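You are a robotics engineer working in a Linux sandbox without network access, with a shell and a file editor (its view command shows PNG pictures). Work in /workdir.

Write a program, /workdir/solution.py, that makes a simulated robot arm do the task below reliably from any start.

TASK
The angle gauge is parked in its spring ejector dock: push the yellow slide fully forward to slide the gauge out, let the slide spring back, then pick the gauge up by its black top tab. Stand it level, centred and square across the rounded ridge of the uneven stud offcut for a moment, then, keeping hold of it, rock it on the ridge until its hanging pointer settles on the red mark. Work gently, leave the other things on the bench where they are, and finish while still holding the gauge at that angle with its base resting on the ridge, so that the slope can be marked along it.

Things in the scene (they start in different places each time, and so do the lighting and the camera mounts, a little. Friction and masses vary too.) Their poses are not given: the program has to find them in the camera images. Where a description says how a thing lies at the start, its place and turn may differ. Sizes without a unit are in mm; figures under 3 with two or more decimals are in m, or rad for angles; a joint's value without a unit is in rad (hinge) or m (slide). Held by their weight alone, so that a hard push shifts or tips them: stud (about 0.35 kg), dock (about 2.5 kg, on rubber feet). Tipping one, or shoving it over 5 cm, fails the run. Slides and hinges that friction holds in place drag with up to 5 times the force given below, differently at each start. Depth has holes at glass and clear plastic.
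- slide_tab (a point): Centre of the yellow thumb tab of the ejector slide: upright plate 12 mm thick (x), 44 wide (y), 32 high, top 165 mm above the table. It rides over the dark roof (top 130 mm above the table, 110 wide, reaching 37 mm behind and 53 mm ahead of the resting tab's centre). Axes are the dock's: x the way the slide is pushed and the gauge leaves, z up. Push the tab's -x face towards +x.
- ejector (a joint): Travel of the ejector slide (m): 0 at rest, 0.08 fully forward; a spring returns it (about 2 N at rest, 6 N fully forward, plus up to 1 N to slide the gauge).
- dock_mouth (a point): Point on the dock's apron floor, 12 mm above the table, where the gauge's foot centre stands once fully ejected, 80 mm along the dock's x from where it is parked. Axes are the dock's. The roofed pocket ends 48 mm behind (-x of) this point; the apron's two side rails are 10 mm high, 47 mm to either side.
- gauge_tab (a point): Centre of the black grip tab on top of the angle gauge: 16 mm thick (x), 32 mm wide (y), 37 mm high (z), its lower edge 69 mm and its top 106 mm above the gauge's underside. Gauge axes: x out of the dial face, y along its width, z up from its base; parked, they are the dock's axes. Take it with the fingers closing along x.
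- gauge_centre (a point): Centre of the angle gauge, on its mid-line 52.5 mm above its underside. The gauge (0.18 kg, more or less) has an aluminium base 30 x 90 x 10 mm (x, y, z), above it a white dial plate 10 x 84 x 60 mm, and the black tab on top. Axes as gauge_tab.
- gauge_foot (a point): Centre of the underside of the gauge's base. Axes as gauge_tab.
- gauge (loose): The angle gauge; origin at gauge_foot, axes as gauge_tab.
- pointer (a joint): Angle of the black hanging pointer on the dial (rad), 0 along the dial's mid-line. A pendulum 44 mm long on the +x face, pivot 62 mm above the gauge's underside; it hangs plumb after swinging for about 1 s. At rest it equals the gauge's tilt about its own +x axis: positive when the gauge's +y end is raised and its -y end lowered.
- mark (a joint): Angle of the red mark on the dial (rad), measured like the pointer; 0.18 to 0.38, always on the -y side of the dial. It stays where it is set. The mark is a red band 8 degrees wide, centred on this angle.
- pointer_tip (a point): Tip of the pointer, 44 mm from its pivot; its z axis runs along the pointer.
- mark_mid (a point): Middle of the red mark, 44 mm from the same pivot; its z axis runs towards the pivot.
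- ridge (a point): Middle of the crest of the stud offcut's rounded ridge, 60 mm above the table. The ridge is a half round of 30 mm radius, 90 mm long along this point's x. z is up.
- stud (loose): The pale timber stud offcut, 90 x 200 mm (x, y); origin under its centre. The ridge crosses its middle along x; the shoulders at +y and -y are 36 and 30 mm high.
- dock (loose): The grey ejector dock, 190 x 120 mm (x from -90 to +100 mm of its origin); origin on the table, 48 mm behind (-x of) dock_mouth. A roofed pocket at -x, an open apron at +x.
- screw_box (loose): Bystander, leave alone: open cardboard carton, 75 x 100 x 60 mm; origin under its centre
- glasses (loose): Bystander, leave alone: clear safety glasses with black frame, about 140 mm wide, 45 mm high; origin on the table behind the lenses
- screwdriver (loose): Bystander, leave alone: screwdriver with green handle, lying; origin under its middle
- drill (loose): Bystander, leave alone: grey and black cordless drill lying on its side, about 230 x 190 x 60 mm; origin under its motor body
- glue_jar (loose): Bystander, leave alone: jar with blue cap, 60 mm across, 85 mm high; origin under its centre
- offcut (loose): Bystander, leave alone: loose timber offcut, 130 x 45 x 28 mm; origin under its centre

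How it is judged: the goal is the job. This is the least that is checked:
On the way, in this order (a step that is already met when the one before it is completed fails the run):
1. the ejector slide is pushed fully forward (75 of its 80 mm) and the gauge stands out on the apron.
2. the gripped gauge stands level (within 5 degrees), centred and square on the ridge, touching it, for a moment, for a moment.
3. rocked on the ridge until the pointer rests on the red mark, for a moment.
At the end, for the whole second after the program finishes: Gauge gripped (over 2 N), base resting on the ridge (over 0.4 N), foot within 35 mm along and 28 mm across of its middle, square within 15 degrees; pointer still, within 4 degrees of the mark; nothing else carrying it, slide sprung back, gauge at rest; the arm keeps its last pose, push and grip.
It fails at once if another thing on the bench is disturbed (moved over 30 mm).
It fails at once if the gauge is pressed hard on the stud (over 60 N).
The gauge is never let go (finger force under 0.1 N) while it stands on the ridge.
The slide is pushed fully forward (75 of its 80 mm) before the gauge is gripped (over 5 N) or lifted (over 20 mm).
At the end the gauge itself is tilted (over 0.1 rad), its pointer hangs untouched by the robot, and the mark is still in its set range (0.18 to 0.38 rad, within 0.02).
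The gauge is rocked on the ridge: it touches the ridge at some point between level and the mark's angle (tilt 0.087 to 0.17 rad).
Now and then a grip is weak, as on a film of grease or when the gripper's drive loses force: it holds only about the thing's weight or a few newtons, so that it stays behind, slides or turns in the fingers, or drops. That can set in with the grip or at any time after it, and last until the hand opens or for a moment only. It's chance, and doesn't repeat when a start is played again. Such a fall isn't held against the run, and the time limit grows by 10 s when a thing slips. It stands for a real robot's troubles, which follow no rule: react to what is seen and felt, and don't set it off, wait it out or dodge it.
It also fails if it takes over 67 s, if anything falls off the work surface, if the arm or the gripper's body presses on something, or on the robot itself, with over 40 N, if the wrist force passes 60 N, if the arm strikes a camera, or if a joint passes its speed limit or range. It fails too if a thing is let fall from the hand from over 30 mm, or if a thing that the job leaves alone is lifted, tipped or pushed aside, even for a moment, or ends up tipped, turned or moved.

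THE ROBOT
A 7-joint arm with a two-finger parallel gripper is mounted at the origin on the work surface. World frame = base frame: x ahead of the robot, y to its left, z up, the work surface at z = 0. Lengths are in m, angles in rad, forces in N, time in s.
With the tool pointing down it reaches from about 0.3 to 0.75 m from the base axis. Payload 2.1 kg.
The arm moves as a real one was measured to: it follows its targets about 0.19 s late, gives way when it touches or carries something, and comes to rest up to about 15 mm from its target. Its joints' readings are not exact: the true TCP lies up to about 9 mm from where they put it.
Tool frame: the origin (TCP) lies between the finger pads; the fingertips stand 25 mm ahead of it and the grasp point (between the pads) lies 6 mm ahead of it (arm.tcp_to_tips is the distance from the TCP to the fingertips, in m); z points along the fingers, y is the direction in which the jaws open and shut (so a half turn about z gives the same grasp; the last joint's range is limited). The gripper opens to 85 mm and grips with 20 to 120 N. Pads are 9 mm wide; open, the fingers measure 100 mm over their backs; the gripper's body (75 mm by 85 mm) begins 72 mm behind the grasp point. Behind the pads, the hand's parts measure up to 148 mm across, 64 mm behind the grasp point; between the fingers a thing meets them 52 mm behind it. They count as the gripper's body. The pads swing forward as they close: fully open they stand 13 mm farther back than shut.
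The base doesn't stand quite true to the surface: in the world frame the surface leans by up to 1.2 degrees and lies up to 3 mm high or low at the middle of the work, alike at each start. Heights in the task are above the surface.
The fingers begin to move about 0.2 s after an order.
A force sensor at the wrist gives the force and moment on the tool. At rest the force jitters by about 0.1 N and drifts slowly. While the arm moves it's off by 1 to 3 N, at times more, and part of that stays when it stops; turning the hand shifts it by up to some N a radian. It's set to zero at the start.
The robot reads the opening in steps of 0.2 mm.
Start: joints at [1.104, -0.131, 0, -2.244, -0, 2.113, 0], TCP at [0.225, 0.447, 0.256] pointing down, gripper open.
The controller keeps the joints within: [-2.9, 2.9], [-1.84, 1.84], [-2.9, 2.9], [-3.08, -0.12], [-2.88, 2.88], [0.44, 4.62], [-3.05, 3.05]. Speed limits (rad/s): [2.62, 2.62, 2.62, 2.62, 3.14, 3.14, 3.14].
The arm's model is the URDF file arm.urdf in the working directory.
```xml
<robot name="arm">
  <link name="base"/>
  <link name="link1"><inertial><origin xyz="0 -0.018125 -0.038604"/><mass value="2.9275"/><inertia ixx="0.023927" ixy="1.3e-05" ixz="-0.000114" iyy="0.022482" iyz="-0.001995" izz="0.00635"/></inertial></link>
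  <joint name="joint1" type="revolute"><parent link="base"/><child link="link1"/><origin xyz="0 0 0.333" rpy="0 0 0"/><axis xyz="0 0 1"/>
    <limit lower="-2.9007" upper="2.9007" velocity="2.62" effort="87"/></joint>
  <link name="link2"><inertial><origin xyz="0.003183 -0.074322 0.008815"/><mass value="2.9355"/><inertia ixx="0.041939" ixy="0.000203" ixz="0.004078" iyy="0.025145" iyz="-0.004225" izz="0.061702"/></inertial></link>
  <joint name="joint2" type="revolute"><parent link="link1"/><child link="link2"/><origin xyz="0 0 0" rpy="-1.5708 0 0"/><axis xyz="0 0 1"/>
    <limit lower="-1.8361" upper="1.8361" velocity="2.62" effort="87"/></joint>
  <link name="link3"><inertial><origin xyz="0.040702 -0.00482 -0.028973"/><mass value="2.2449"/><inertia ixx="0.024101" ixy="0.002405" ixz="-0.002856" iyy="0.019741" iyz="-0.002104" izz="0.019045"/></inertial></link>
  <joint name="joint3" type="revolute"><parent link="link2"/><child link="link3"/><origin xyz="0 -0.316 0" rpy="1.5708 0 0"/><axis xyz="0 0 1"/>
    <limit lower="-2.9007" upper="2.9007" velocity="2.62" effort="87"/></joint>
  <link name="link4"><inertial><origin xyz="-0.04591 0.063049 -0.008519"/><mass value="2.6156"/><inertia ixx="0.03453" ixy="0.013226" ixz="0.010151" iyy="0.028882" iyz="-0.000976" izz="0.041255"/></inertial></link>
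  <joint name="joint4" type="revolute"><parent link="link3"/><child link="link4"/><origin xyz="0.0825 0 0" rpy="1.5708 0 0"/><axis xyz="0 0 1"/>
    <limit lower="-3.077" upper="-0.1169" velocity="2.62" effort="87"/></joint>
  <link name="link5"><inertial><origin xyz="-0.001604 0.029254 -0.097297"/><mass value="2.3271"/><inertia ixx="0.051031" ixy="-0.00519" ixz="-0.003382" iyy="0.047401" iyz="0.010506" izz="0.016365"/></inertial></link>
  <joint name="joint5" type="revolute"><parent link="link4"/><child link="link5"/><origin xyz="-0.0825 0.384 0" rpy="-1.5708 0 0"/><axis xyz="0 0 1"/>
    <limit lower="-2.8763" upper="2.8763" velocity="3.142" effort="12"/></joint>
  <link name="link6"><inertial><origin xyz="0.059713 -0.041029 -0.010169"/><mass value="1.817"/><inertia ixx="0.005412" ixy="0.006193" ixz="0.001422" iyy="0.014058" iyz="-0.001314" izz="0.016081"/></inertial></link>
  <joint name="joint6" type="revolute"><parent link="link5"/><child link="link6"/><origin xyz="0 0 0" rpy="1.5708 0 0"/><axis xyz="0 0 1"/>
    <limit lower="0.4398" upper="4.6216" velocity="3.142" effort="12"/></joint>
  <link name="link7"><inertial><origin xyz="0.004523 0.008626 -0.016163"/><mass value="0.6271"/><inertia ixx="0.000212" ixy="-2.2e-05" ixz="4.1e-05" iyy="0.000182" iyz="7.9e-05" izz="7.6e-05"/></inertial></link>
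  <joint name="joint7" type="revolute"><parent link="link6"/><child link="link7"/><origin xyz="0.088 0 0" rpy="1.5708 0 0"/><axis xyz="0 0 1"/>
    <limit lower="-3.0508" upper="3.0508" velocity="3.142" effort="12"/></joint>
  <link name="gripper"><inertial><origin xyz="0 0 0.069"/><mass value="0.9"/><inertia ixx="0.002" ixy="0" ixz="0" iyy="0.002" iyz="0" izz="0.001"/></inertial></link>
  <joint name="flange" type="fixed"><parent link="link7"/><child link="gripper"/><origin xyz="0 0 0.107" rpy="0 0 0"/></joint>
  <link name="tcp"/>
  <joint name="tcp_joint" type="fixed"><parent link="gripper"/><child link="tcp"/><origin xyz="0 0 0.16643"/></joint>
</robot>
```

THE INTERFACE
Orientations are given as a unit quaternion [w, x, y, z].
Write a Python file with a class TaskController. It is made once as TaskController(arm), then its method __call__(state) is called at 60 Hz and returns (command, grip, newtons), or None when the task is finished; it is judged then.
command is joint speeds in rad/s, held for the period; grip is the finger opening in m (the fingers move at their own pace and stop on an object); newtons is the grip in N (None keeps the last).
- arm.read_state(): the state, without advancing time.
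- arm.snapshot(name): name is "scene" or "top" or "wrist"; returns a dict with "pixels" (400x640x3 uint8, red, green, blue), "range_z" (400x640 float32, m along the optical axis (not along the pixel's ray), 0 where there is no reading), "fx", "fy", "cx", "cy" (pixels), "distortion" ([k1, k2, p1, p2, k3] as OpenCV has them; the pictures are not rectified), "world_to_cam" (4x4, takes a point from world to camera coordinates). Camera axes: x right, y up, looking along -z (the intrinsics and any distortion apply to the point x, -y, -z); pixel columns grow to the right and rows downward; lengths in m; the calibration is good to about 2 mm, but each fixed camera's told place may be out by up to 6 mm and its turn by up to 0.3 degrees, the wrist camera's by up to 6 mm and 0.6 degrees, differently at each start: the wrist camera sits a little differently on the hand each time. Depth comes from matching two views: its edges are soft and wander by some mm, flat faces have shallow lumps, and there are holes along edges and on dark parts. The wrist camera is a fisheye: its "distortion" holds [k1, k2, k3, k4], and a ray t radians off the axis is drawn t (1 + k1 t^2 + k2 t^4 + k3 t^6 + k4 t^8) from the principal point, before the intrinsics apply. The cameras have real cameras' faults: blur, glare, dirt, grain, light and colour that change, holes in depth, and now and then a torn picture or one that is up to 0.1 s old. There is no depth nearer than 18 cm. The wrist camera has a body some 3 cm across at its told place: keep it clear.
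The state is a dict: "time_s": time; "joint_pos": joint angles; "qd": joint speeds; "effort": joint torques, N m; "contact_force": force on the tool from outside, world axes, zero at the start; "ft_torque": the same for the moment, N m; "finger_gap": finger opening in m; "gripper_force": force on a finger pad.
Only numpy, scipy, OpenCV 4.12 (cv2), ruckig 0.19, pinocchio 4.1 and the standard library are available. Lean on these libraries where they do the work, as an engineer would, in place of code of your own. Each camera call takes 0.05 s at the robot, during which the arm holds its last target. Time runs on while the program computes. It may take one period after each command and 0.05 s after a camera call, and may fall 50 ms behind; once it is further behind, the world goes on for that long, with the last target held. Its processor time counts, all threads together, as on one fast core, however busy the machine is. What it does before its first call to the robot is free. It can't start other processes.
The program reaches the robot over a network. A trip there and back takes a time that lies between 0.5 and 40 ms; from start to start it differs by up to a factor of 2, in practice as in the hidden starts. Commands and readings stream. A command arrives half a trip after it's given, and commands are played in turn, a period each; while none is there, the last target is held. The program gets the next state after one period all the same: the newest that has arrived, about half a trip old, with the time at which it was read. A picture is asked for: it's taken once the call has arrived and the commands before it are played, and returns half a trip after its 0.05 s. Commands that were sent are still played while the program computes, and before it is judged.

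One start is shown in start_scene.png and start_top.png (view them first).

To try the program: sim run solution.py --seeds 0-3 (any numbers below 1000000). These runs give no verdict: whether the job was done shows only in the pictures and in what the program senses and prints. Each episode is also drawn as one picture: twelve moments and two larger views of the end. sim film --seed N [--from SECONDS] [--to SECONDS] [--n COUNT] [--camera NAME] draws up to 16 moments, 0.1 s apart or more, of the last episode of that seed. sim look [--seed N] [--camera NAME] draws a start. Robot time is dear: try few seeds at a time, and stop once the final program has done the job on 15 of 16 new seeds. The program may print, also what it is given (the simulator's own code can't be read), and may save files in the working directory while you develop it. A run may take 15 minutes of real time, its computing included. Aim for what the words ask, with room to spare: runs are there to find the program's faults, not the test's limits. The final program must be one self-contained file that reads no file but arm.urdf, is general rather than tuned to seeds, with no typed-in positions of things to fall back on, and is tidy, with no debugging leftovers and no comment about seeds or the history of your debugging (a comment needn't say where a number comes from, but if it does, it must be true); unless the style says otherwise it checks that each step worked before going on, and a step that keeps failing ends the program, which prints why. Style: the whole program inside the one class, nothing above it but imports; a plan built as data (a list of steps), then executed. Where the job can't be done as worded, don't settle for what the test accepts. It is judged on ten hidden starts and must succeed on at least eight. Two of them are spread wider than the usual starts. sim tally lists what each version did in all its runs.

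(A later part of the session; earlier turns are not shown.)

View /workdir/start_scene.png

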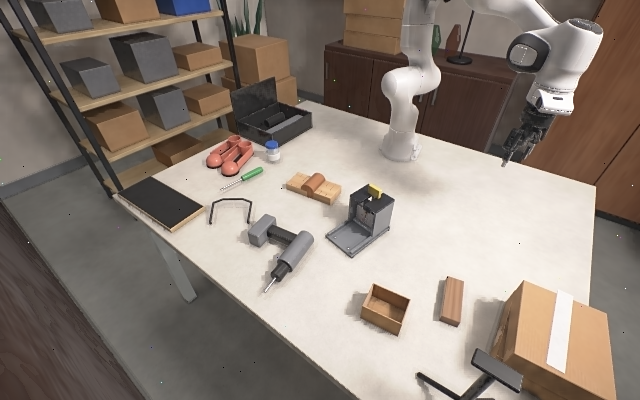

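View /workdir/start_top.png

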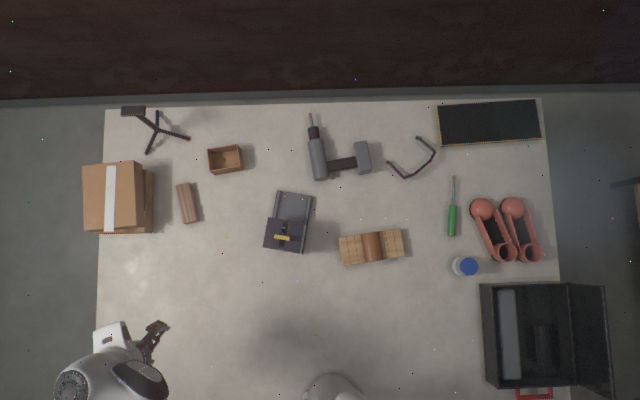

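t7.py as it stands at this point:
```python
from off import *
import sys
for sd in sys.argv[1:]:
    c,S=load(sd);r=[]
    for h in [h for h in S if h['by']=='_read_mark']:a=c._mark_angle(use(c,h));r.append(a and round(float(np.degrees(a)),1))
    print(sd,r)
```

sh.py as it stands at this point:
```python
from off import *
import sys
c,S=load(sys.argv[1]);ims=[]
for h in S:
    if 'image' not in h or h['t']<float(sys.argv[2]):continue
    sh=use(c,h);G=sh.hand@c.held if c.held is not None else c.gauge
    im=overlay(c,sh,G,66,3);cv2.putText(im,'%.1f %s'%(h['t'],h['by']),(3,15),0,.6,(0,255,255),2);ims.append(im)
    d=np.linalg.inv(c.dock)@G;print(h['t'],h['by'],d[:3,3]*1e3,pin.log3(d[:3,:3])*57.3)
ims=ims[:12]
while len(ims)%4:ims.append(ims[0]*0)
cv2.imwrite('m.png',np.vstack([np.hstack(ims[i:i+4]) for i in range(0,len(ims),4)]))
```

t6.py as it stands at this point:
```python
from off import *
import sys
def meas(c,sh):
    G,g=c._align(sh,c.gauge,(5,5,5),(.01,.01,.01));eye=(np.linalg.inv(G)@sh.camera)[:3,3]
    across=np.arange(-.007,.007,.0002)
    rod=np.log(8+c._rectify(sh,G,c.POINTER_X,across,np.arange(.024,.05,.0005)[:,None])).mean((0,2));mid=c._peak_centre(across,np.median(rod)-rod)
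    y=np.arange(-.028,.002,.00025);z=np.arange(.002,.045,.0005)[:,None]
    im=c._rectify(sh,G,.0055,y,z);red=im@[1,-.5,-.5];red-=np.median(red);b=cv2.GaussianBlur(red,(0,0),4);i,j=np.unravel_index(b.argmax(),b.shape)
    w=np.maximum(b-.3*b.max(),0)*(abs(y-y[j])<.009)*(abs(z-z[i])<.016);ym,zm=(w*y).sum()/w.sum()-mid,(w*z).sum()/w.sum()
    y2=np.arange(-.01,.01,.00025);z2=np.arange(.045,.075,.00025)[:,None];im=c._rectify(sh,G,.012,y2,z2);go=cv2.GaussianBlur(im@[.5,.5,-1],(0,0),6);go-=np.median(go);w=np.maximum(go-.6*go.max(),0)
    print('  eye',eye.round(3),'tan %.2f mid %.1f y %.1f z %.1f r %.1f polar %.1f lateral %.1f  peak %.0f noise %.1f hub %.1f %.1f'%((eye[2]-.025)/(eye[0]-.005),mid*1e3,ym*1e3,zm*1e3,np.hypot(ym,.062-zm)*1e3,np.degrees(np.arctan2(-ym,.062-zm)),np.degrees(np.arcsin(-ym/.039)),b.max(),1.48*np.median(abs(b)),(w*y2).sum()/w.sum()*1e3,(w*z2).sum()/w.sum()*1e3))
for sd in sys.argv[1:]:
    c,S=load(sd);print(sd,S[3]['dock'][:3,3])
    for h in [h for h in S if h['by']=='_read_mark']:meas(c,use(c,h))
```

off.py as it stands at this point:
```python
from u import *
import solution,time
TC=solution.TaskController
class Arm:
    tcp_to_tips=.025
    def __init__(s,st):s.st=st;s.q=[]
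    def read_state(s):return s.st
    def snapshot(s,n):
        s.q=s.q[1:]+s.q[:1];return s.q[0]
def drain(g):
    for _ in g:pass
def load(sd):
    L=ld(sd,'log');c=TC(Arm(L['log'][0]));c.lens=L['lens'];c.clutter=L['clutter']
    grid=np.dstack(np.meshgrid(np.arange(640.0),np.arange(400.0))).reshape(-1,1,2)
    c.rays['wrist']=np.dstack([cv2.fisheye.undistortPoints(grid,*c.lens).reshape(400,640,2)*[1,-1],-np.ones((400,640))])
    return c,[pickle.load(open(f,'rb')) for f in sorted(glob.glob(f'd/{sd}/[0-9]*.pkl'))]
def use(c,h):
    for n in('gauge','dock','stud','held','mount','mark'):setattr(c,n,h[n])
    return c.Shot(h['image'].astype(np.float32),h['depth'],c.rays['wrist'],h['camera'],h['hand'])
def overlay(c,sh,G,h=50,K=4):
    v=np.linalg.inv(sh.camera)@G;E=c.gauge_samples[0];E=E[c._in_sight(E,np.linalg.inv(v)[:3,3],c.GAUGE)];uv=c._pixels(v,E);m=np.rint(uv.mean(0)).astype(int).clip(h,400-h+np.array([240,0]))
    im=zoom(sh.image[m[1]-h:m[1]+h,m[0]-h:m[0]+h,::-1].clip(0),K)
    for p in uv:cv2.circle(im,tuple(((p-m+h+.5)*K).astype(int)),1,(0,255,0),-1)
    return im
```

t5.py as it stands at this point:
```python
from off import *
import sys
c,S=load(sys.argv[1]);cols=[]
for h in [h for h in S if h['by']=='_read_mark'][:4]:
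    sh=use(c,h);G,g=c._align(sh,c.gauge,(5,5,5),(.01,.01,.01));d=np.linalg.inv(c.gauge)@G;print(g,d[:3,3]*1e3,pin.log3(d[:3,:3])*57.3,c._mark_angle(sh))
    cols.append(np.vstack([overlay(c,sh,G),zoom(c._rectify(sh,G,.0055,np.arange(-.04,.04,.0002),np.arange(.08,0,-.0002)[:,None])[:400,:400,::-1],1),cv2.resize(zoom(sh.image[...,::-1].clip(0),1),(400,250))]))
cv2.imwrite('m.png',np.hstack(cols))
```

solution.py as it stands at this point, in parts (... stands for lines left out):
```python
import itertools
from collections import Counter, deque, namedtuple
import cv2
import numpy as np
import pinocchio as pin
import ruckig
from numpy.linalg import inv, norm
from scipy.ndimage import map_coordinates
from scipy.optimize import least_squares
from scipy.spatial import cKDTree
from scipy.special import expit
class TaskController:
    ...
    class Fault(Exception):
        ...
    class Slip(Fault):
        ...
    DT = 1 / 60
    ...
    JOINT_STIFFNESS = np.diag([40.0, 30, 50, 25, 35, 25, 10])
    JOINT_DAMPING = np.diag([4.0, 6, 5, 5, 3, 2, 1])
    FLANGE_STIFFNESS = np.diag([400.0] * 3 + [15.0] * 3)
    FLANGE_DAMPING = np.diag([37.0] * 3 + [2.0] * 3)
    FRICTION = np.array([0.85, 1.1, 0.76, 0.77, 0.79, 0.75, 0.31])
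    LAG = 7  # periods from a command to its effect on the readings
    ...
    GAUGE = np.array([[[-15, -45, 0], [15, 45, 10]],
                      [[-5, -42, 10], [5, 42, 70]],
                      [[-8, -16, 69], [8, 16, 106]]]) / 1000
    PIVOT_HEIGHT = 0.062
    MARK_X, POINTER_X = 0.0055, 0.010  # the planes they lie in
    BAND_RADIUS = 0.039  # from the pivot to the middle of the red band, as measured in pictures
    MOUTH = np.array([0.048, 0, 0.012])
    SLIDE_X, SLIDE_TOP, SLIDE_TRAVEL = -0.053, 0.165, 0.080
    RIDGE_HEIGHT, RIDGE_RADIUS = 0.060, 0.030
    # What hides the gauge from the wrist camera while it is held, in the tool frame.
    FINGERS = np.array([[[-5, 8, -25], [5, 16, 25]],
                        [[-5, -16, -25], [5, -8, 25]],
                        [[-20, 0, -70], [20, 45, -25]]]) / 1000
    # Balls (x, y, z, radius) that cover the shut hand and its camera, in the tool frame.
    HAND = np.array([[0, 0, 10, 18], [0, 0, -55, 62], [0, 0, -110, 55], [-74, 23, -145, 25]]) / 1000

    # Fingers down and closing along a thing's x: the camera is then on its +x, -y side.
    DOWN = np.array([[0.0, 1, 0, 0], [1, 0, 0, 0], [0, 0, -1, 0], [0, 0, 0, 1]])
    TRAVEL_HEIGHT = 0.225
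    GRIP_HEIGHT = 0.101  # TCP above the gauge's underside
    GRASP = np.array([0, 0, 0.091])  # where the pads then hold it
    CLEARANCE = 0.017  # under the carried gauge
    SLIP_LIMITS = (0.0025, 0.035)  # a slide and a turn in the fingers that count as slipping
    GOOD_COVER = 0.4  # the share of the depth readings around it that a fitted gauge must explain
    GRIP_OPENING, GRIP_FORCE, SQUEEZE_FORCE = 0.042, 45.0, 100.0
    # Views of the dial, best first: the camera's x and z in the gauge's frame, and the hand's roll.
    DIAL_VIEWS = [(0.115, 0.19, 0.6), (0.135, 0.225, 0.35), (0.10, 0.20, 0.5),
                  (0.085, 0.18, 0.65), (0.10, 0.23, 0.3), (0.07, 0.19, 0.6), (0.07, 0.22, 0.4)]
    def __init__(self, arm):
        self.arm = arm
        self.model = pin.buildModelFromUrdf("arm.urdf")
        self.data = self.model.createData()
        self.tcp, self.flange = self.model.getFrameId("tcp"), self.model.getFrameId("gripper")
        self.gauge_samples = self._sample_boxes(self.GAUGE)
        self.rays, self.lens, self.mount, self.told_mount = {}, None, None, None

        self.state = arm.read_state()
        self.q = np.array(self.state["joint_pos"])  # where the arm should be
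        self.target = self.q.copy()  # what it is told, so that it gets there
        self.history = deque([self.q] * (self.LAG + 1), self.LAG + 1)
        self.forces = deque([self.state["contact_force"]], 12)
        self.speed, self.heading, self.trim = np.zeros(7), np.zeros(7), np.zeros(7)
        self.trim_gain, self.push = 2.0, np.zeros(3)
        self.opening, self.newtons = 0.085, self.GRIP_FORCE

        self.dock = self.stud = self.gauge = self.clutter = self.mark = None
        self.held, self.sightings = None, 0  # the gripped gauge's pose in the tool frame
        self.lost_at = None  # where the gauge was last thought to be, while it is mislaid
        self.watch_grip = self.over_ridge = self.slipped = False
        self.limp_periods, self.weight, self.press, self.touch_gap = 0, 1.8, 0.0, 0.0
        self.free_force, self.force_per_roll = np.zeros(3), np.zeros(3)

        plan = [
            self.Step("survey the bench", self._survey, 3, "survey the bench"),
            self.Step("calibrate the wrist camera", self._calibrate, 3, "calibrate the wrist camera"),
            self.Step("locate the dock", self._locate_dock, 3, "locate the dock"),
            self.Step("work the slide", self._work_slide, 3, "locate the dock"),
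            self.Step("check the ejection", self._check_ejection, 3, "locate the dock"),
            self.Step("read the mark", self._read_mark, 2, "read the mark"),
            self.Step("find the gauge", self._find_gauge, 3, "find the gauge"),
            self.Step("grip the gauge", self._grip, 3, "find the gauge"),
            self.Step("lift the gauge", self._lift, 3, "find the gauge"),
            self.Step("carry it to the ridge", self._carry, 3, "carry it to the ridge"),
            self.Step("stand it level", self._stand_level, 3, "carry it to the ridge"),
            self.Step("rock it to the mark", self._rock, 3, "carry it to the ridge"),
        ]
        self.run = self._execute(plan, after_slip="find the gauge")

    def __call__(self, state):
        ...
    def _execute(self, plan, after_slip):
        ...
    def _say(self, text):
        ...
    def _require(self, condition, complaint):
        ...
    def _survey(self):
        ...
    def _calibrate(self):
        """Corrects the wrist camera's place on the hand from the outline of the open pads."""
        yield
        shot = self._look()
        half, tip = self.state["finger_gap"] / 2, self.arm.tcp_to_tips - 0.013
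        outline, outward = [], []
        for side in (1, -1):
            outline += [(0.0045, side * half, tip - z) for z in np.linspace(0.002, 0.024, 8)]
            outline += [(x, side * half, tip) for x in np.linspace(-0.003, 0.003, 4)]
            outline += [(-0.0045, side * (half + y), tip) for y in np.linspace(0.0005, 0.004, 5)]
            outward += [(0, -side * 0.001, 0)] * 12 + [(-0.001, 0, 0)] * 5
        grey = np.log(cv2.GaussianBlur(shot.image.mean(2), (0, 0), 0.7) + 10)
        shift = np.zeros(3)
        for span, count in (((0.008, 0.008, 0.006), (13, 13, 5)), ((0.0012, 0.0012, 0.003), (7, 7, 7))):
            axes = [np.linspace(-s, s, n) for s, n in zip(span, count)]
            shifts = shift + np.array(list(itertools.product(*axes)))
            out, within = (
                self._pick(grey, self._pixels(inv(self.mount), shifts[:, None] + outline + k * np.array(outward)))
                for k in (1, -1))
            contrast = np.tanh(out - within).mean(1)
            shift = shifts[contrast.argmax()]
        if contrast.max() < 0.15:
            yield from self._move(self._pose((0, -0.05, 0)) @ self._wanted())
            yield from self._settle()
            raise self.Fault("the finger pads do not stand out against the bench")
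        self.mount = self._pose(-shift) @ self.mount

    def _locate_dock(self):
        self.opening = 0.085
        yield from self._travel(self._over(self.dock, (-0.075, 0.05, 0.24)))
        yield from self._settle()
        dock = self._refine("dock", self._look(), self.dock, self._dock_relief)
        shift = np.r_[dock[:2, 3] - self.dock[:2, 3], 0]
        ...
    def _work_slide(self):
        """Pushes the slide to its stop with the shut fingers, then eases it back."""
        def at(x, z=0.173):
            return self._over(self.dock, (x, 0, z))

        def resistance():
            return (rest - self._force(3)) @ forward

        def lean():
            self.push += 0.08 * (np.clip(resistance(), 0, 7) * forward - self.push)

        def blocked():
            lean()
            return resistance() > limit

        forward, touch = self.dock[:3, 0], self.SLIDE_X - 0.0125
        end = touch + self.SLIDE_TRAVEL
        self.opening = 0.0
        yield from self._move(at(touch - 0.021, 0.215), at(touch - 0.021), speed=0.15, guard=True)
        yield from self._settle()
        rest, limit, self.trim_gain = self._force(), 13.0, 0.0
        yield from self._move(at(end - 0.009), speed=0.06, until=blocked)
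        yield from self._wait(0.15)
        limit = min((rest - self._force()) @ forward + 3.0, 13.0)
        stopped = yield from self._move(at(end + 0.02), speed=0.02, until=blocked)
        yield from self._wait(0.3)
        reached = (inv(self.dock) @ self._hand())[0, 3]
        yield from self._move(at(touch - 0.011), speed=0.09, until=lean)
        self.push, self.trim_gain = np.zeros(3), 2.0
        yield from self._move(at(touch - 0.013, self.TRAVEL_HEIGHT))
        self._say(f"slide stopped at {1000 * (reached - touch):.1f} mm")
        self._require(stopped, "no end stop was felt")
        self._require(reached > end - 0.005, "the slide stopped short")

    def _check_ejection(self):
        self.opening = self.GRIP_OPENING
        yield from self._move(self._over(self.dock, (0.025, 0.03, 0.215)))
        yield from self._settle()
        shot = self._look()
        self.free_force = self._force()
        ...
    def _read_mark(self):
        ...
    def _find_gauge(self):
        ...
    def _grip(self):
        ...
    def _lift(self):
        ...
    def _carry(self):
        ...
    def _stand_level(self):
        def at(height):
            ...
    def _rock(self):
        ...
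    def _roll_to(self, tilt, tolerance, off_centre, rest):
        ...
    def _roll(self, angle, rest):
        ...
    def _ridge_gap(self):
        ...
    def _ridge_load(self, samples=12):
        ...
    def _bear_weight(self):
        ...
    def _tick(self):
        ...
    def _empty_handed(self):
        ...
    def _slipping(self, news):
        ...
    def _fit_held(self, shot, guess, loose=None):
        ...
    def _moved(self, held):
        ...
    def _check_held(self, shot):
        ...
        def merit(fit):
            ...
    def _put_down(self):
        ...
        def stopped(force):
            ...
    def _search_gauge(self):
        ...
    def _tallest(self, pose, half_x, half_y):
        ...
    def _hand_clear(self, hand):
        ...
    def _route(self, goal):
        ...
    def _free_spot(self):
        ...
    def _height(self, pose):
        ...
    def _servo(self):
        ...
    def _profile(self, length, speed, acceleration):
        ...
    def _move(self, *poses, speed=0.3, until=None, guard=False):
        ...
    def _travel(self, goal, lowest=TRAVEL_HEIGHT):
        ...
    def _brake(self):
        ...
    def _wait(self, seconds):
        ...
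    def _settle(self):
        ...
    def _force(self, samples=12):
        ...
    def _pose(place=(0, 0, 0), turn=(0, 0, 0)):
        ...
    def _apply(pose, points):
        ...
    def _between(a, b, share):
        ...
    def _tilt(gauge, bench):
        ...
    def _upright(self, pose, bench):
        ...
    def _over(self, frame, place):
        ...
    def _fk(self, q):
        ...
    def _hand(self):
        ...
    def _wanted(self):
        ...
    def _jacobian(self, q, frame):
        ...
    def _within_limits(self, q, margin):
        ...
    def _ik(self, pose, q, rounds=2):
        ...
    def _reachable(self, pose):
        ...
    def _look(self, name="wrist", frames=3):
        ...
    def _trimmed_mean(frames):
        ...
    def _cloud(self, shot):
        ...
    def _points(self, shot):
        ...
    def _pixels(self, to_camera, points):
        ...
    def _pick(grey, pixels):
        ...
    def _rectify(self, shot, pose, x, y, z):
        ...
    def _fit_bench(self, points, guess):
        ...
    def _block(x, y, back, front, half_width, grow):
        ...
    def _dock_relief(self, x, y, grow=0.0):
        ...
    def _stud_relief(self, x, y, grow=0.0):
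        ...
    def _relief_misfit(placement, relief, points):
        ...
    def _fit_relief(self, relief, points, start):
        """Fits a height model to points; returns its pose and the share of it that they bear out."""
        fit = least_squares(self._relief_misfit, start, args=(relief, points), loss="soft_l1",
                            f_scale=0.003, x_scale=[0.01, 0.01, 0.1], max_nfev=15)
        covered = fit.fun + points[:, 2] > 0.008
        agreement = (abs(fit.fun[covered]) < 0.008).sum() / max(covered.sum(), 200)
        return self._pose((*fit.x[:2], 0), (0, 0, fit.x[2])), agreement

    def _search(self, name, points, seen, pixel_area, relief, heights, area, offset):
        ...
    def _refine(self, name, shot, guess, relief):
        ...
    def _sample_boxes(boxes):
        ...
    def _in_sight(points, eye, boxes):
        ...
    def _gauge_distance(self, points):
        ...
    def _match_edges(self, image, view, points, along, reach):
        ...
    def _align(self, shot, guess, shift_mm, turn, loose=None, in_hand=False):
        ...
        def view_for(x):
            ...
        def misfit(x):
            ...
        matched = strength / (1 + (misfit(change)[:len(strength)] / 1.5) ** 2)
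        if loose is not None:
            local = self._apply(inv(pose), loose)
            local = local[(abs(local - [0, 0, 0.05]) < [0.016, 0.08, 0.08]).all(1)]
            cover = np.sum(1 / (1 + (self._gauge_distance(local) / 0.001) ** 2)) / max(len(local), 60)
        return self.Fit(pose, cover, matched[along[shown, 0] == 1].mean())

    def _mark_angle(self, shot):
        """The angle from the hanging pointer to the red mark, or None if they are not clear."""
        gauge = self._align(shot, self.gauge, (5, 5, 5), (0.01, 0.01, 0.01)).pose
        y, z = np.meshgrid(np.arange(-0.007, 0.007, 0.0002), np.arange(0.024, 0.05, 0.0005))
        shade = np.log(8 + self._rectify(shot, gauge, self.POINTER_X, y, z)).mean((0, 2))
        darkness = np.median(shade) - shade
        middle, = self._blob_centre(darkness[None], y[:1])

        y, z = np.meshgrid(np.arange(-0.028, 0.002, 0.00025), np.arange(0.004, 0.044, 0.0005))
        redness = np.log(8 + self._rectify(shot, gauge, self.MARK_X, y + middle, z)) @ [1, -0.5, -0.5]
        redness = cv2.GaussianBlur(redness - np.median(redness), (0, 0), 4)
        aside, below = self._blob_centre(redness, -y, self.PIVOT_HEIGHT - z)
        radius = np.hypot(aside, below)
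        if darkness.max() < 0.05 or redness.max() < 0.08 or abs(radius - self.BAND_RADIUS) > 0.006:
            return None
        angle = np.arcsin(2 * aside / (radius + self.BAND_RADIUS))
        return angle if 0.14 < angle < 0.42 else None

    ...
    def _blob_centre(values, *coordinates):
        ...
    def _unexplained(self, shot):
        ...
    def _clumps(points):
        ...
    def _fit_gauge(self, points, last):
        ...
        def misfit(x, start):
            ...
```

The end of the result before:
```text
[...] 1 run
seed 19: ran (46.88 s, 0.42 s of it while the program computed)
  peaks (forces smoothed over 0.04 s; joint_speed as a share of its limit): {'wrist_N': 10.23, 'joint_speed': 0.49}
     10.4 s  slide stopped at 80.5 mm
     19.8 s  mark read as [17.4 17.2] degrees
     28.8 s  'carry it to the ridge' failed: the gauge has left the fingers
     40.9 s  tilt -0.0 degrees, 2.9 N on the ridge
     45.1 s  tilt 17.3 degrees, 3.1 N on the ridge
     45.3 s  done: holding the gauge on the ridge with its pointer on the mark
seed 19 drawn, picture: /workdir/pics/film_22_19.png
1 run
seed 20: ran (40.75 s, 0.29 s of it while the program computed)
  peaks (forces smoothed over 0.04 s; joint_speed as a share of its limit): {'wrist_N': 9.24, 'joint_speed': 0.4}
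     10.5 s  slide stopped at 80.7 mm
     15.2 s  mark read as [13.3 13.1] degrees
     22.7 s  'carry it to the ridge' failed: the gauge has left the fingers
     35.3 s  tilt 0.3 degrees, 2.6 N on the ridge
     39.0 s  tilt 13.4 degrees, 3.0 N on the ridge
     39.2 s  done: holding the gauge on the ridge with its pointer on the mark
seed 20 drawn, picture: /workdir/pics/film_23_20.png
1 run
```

```bash
cd /workdir; python t7.py 18 19 20; python sh.py 18 29; cp m.png m2.png; sed -i 's/G,g=c._align(sh,c.gauge,(5,5,5),(.01,.01,.01))/G,g,_=c._align(sh,c.gauge,(5,5,5),(.01,.01,.01))/' t5.py t6.py; python t5.py 18; python t6.py 18 19; cp m.png m3.png; python t5.py 19;python -c "
import cv2,numpy as np;cv2.imwrite('m.png',np.vstack([cv2.imread('m3.png')[:800],cv2.imread('m.png')[:800]]))"
```

View /workdir/m.png

View /workdir/m2.png

```text
18 [None, 20.4, None, None, 20.6]
19 [None, 17.4, None, None, 17.1]
20 [13.3, 13.1]
30.0333 _search_gauge [45.818   2.6599 12.0486] [0.1139 0.2232 0.8149]
30.6083 _search_gauge [45.818   2.6599 12.0486] [0.1139 0.2232 0.8149]
31.2 _search_gauge [45.818   2.6599 12.0486] [0.1139 0.2232 0.8149]
0.0 [4.0176 2.8208 1.1344] [ 0.4236 -0.3592  0.1837] None
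0.0 [-2.0614  3.4983  4.169 ] [-0.2092  1.1114 -0.1944] 0.35529060688732106
0.0 [0.1935 2.5185 1.3882] [0.3659 0.0269 0.1625] None
0.0 [ 0.2094  1.4477 -0.3873] [ 0.081  -0.2367  0.2148] None
18 [ 0.5597 -0.1401  0.0102]
0.0 [ 2.0423  3.6288 -0.3677] [ 0.5095 -0.0479 -0.7392] None
0.0 [1.6304 5.286  6.1679] [0.9581 0.2213 0.5076] 0.3038685787516934
0.0 [ 1.898   3.0818 -2.674 ] [-0.0357 -0.2964 -0.5981] None
0.0 [ 1.1926  2.0285 -1.8701] [ 0.21   -0.0036 -0.5582] None
Traceback (most recent call last):
  File "/workdir/t6.py", line 14, in <module>
    for h in [h for h in S if h['by']=='_read_mark']:meas(c,use(c,h))
                                                     ~~~~^^^^^^^^^^^^
  File "/workdir/t6.py", line 6, in meas
    rod=np.log(8+c._rectify(sh,G,c.POINTER_X,across,np.arange(.024,.05,.0005)[:,None])).mean((0,2));mid=c._peak_centre(across,np.median(rod)-rod)
                                                                                                        ^^^^^^^^^^^^^^
AttributeError: 'TaskController' object has no attribute '_peak_centre'. Did you mean: '_blob_centre'?
```

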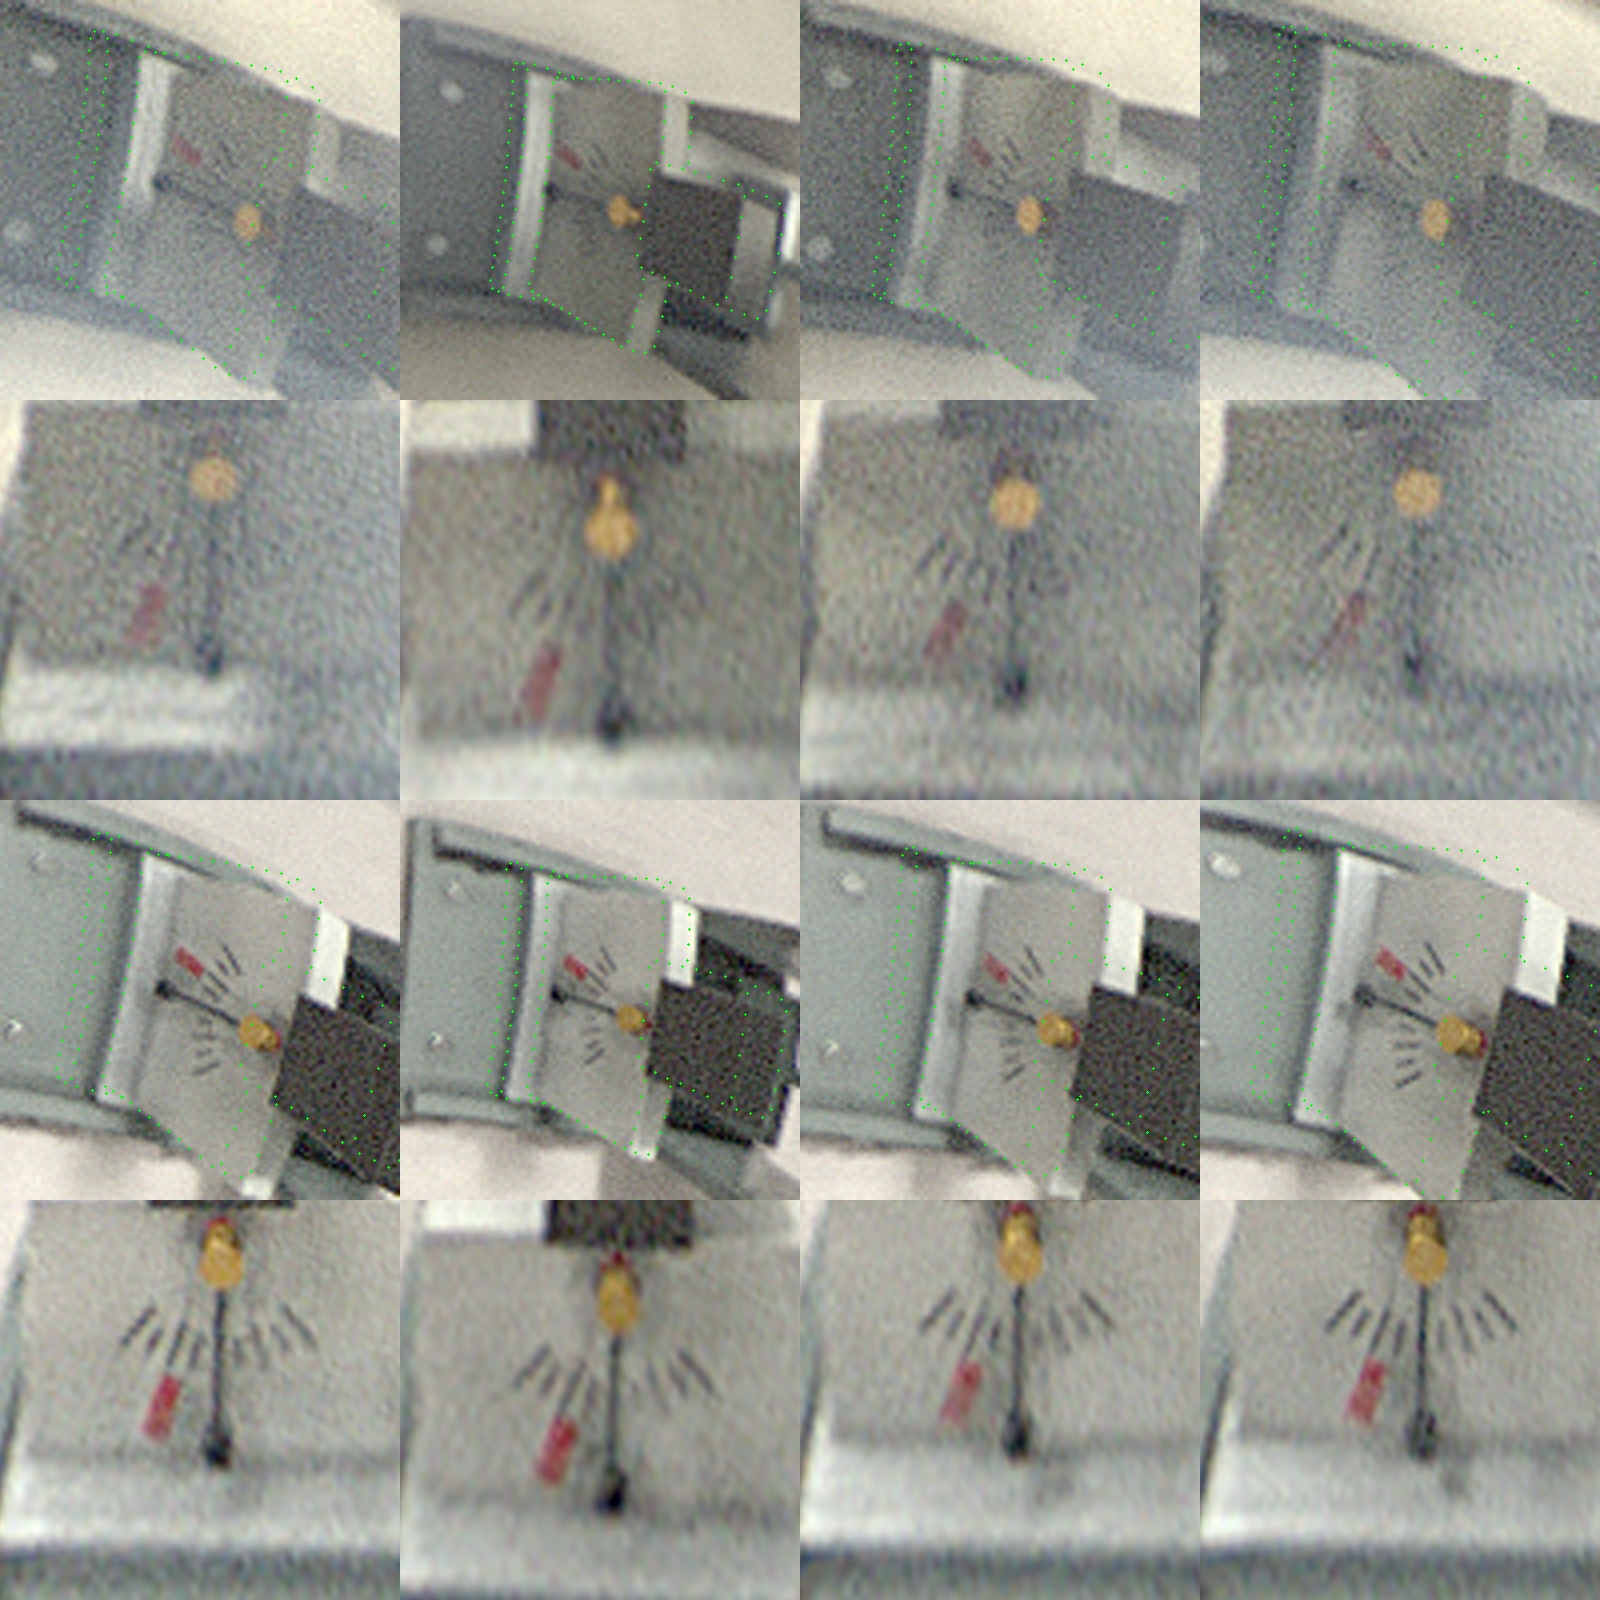

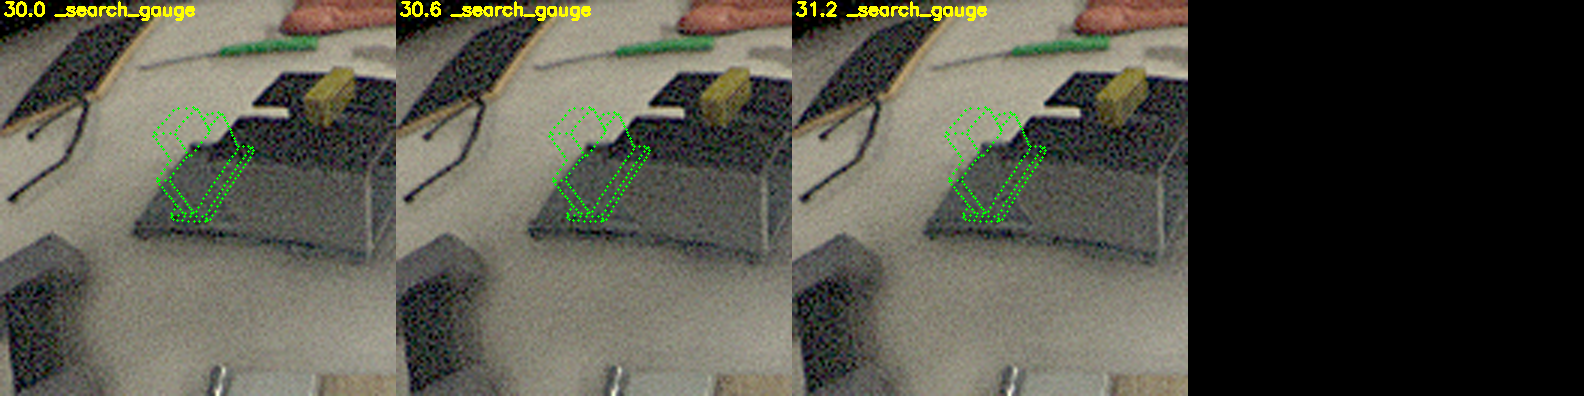

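```bash
cd /workdir; python - <<'E'
s=open('solution.py').read()
def rep(a,b):
    global s
    assert s.count(a)==1,a
    s=s.replace(a,b)
rep('''        gauge = self._align(shot, self.gauge, (5, 5, 5), (0.01, 0.01, 0.01)).pose
''','''        gauge = self._align(shot, self._on_hub(shot, self.gauge), (3, 3, 3), (0.01, 0.01, 0.01)).pose
''')
rep('''    def _mark_angle''','''    def _on_hub(self, shot, gauge):
        """The pose shifted across the line of sight so that its pivot lies on the brass hub."""
        y, z = np.meshgrid(np.arange(-0.014, 0.014, 0.0005), np.arange(-0.018, 0.034, 0.0005))
        colour = np.log(8 + self._rectify(shot, gauge, self.POINTER_X, y, self.PIVOT_HEIGHT + z))
        brass = cv2.GaussianBlur(colour @ [0.5, 0.5, -1], (0, 0), 4)
        shift = np.array([0, *self._blob_centre(brass - np.percentile(brass, 75), y, z)])
        sight = (inv(gauge) @ shot.camera)[:3, 3] - [self.POINTER_X, 0, self.PIVOT_HEIGHT]
        return gauge @ self._pose(shift - sight * (shift @ sight) / (sight @ sight))

    def _mark_angle''')
open('solution.py','w').write(s)
E
cat > t7.py <<'E'
from off import *
import sys
inv=np.linalg.inv
for sd in sys.argv[1:]:
    c,S=load(sd);r=[];d=[]
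    for h in [h for h in S if h['by']=='_read_mark']:
        sh=use(c,h);a=c._mark_angle(sh);r.append(a and round(float(np.degrees(a)),1));G=c._on_hub(sh,c.gauge);G2=c._align(sh,G,(3,3,3),(.01,)*3).pose
        d.append(((inv(c.gauge)@G)[:3,3]*1e3).round(0).tolist()+((inv(G)@G2)[:3,3]*1e3).round(0).tolist())
    print(sd,r,d[:2],'mount',((S[1]['mount']-S[2]['mount'])[:3,3]*1e3).round(1))
E
python t7.py 6 7 8 9 10 11 12 13 14 15 16 17 18 19 20
```

```text
6 [21.0, 21.6] [[-2.0, 5.0, 2.0, -5.0, -0.0, -5.0], [-2.0, 5.0, 1.0, -4.0, -0.0, -5.0]] mount [-0.9 -2.1 -6. ]
7 [14.9, 14.7] [[-2.0, 3.0, 2.0, -2.0, -0.0, -4.0], [-2.0, 3.0, 1.0, -1.0, -0.0, -4.0]] mount [-0.9  0.9 -3. ]
8 [14.8, 15.4] [[-2.0, 4.0, 2.0, -4.0, -0.0, -3.0], [-2.0, 4.0, 1.0, -2.0, -0.0, -1.0]] mount [ 0.5  1.7 -4. ]
9 [19.6, 19.8] [[-2.0, 5.0, 2.0, -3.0, 0.0, -2.0], [-2.0, 6.0, 1.0, -3.0, 0.0, -2.0]] mount [-1.3 -2.7 -3. ]
10 [18.5, 18.2] [[-3.0, 1.0, 2.0, -4.0, -1.0, -5.0], [-2.0, 1.0, 2.0, -3.0, -1.0, -4.0]] mount [2.1 3.6 1. ]
11 [10.1, 9.6] [[-3.0, 4.0, 2.0, -2.0, 1.0, -3.0], [-2.0, 4.0, 2.0, -1.0, 1.0, -2.0]] mount [ 3.1 -1.7 -1. ]
12 [12.5, 12.8] [[-4.0, 4.0, 3.0, -3.0, -0.0, -5.0], [-3.0, 4.0, 2.0, -2.0, -0.0, -5.0]] mount [-3.1  0.4 -6. ]
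13 [14.8, 15.5] [[-3.0, 3.0, 3.0, -1.0, -1.0, -3.0], [-3.0, 3.0, 2.0, 0.0, -1.0, -2.0]] mount [-1.7 -3.1 -6. ]
14 [19.3, 19.3] [[-4.0, 4.0, 3.0, -2.0, -0.0, -3.0], [-3.0, 4.0, 2.0, -2.0, -1.0, -3.0]] mount [ 1.3 -1.7 -3. ]
15 [21.6, 21.5] [[-2.0, 3.0, 2.0, -3.0, -0.0, -5.0], [-2.0, 4.0, 1.0, -2.0, -0.0, -4.0]] mount [-1.7  4.9 -6. ]
16 [21.6, 21.2] [[-2.0, 7.0, 2.0, -3.0, -1.0, -3.0], [-1.0, 8.0, 1.0, -2.0, -1.0, -2.0]] mount [ 2.3  0.8 -5. ]
17 [19.1, 19.5] [[-3.0, 5.0, 3.0, -2.0, -0.0, -3.0], [-3.0, 6.0, 2.0, -0.0, -0.0, -2.0]] mount [-4.4  0.8 -6. ]
18 [19.6, 20.7, 20.6, 20.7, 20.5] [[-2.0, 5.0, 2.0, -5.0, 0.0, -4.0], [-2.0, 6.0, 2.0, -3.0, -0.0, -2.0]] mount [ 2.7 -0.9 -5. ]
19 [17.0, 16.7, 16.7, 16.8, 17.0] [[-5.0, 7.0, 4.0, -3.0, -0.0, -4.0], [-4.0, 8.0, 3.0, -2.0, -1.0, -3.0]] mount [ 0.4  3.1 -2. ]
20 [13.5, 13.3] [[-2.0, 5.0, 2.0, -3.0, 0.0, -4.0], [-2.0, 5.0, 1.0, -2.0, 0.0, -3.0]] mount [-2.3  0.  -5. ]
```

```bash
cd /workdir; cat solution.py - > dev_touch.py <<'E'

_B=TaskController
class TaskController(_B):
    def _work_slide(s):
        s.opening=0.
        yield from s._move(s._over(s.dock,(-.03,.04,.22)));yield from s._settle()
        sh=s._look();L=s._apply(inv(s.dock),s._points(sh));k=(abs(L[:,0]+.03)<.015)&(abs(abs(L[:,1])-.035)<.012)&(L[:,2]>.1);roof=np.median(L[k,2])
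        yield from s._move(s._over(s.dock,(-.025,.04,.17)),speed=.1);yield from s._settle();f=s._force()
        yield from s._move(s._over(s.dock,(-.025,.04,.14)),speed=.01,until=lambda:(s._force(2)-f)[2]>1.5)
        print('roof',roof,k.sum(),'tips above roof at touch, mm',1e3*(s._height(s._hand())-.025-roof),'shift',(s.told_mount-s.mount)[:3,3]*1e3)
        raise SystemExit
    def __call__(s,st):
        try:return super().__call__(st)
        except SystemExit:return None
E
sim run dev_touch.py --seeds 10-13 | grep roof
```

```text
    roof 0.1296211321761499 721 tips above roof at touch, mm 2.9909023745234298 shift [2.13333333 3.6        1.        ]
    roof 0.1303724915709138 724 tips above roof at touch, mm 3.731256891299606 shift [ 3.06666667 -1.73333333 -1.        ]
    roof 0.12938735002324694 713 tips above roof at touch, mm 2.9217435405831105 shift [-3.06666667  0.4        -6.        ]
    roof 0.12960833900839455 746 tips above roof at touch, mm 3.8199937081063173 shift [-1.73333333 -3.06666667 -6.        ]
```

```bash
cd /workdir; python - <<'E'
s=open('solution.py').read()
def rep(a,b):
    global s
    assert s.count(a)==1,a
    s=s.replace(a,b)
rep("self.arm.tcp_to_tips - 0.013","self.arm.tcp_to_tips - self.OPEN_TIP_SETBACK")
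rep('''    # What hides the gauge''','''    OPEN_TIP_SETBACK = 0.0164  # of the open pads' tips as pictured, calibrated by touch
    # What hides the gauge''')
rep("GRIP_HEIGHT = 0.101","GRIP_HEIGHT = 0.100")
rep("def at(x, z=0.173)","def at(x, z=0.171)")
rep("rest=0.9","rest=1.2")
open('solution.py','w').write(s)
s=s.replace("        if contrast.max() < 0.15:","        print('contrast %.2f'%contrast.max(),end=' ')\n        if contrast.max() < 0.15:").replace("        return self._pose((*fit.x[:2], 0)","        print('%.2f'%agreement,end=' ')\n        return self._pose((*fit.x[:2], 0)")
open('sol_dbg.py','w').write(s)
E
cat > t11.py <<'E'
import sol_dbg,sys;sys.modules['solution']=sol_dbg
from off import *
from scipy.ndimage import uniform_filter1d as uf
inv=np.linalg.inv
top=pickle.load(open(sorted(glob.glob('d/p_*'))[0],'rb'))['top'][0];tr=rays(top)
for sd in map(str,range(6,21)):
    c,S=load(sd);print(sd,end=' ')
    h=S[0];c._look=lambda *a:c.Shot(h['image'],h['depth'],tr,h['camera'],None);drain(c._survey());print('|',end=' ')
    sh=use(c,S[1]);c._look=lambda *a:sh;drain(c._calibrate());print(((S[1]['mount']-c.mount)[:3,3]*1e3).round(1),end=' ')
    for h in S:
        if h['by']=='_locate_dock':sh=use(c,h);c._refine('d',sh,c.dock,c._dock_relief)
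        if h['by']=='_carry':
            sh=use(c,h);c._refine('d',sh,c.stud,c._stud_relief)
    L=ld(sd,'log')['log'];t=np.array([l['time_s'] for l in L]);Fo=uf(np.array([l['contact_force'] for l in L]),5,axis=0);te=[h['t'] for h in S if h['by']=='_check_ejection'][0]
    print('maxF %.1f'%np.linalg.norm(Fo[t>te]-Fo[t>te][0],axis=1).max(),end=' ')
    tt=[h['t'] for h in S if h['by']=='_roll_to'];tc=[h['t'] for h in S if h['by']=='_carry']
    if tt:f0=Fo[t<=tc[-1]][-5];z=(Fo-f0)[(t>tt[0]-.8),2];print('raw load %.1f..%.1f end %.1f'%(z.min(),z.max(),z[-1]))
    else:print()
E
python t11.py
cat > t12.py <<'E'
from off import *
c,S=load('7');use(c,S[3]);c.clutter=np.zeros((1,3));q0=c.q.copy()
for x in(.4,.5,.6,.66,.7,.73):
  row=[]
  for y in(-.32,-.15,.15,.32):
    for yaw in(-.7,0,.7):
        c.dock=c._pose((x,y,0),(0,0,yaw));c.gauge=c.dock@c._pose(c.MOUTH);c.q=q0
        ok=True
        for P in(c._over(c.dock,(-.075,.05,.24)),c._over(c.dock,(.02,0,.171)),c._over(c.gauge,(0,0,.1)),c._over(c.gauge,(0,0,.17)),c._over(c.dock,(.025,.03,.215))):
            c.q=c._ik(P,c.q,60);ok&=abs(c._fk(c.q)-P).max()<.002
        n=sum(any(c._hand_clear(H) and c._reachable(H) for H in(c.gauge@c._pose((a,0,z),(0,-p,0))@c._pose(turn=(r,0,0))@c.DOWN@c._pose(-c.mount[:3,3]) for p in(0,.2,.4))) for a,z,r in c.DIAL_VIEWS)
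        row.append('%s%d'%(' ' if ok else 'X',n))
    row.append('|')
  print(x,*row)
E
python t12.py
```

```text
6 0.29 0.73 0.17 0.06 0.96 0.06 0.15 | contrast 0.51 [-0.4 -2.3 -2. ] 0.75 0.95 maxF 5.2 raw load 0.6..3.9 end 3.4
7 0.27 0.73 0.16 0.20 0.14 0.04 0.93 0.20 0.05 0.11 | contrast 0.55 [-0.5  0.9  1. ] 0.73 0.94 maxF 3.7 raw load 2.4..4.0 end 3.3
8 0.25 0.76 0.34 0.21 0.23 0.02 0.98 0.06 0.13 | contrast 0.50 [0.5 1.7 0. ] 0.74 0.95 maxF 3.7 raw load 1.1..2.9 end 1.5
9 0.22 0.69 0.15 0.14 0.04 0.96 0.06 0.14 | contrast 0.46 [-0.9 -2.7  1. ] 0.76 0.95 maxF 3.2 raw load 0.7..3.6 end 2.4
10 0.27 0.75 0.27 0.07 0.94 0.06 0.16 | contrast 0.61 [2.7 3.5 5. ] 0.74 0.94 maxF 3.9 raw load 1.2..4.1 end 2.5
11 0.26 0.69 0.16 0.20 0.24 0.05 0.96 0.06 0.15 | contrast 0.49 [ 3.6 -1.9  3. ] 0.75 0.93 maxF 3.8 raw load 2.4..3.6 end 3.2
12 0.21 0.69 0.17 0.08 0.95 0.13 | contrast 0.54 [-2.7  0.4 -2. ] 0.75 0.95 maxF 3.2 raw load 1.1..2.7 end 2.0
13 0.20 0.73 0.14 0.14 0.06 0.97 0.05 0.15 | contrast 0.63 [-0.8 -3.2 -1. ] 0.76 0.95 maxF 3.4 raw load 1.8..3.0 end 2.4
14 0.25 0.73 0.15 0.06 0.95 0.06 0.15 | contrast 0.60 [ 1.7 -1.7  2. ] 0.75 0.94 maxF 3.7 raw load 2.0..3.7 end 2.7
15 0.23 0.79 0.26 0.09 0.96 0.06 0.14 | contrast 0.45 [-1.3  4.9 -2. ] 0.74 0.95 maxF 5.3 raw load 1.8..4.0 end 2.7
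16 0.31 0.72 0.15 0.05 0.97 0.06 0.15 | contrast 0.53 [ 2.7  0.4 -1. ] 0.74 0.96 maxF 3.2 
17 0.25 0.77 0.30 0.02 0.95 0.06 0.08 | contrast 0.63 [-4.   0.4 -1. ] 0.75 0.95 maxF 3.5 raw load 0.6..3.1 end 2.2
18 0.28 0.74 0.15 0.07 0.95 0.05 0.16 | contrast 0.41 [ 2.8 -0.9 -1. ] 0.74 maxF 2.9 
19 0.28 0.67 0.18 0.05 0.98 0.06 0.15 | contrast 0.54 [0.9 2.7 3. ] 0.75 0.94 maxF 3.6 raw load 1.0..4.2 end 2.9
20 0.27 0.70 0.16 0.06 0.97 0.05 0.14 | contrast 0.49 [-1.7  0.  -1. ] 0.74 0.94 maxF 4.2 raw load 1.8..5.1 end 3.5
0.4  7  7  7 |  7  7  7 |  7  7  7 |  7  7  7 |
0.5  7  7  7 |  7  7  7 |  7  7  7 |  7  7  7 |
0.6  7  7  7 |  7  7  7 |  7  7  7 |  7  7  7 |
0.66  3  5 X7 |  7  7  7 |  7  7  7 |  5  3  3 |
0.7 X0 X0 X2 |  4  5  7 |  6  4  6 | X0 X0 X0 |
0.73 X0 X0 X0 |  1  2  4 |  3  2  3 | X0 X0 X0 |
```

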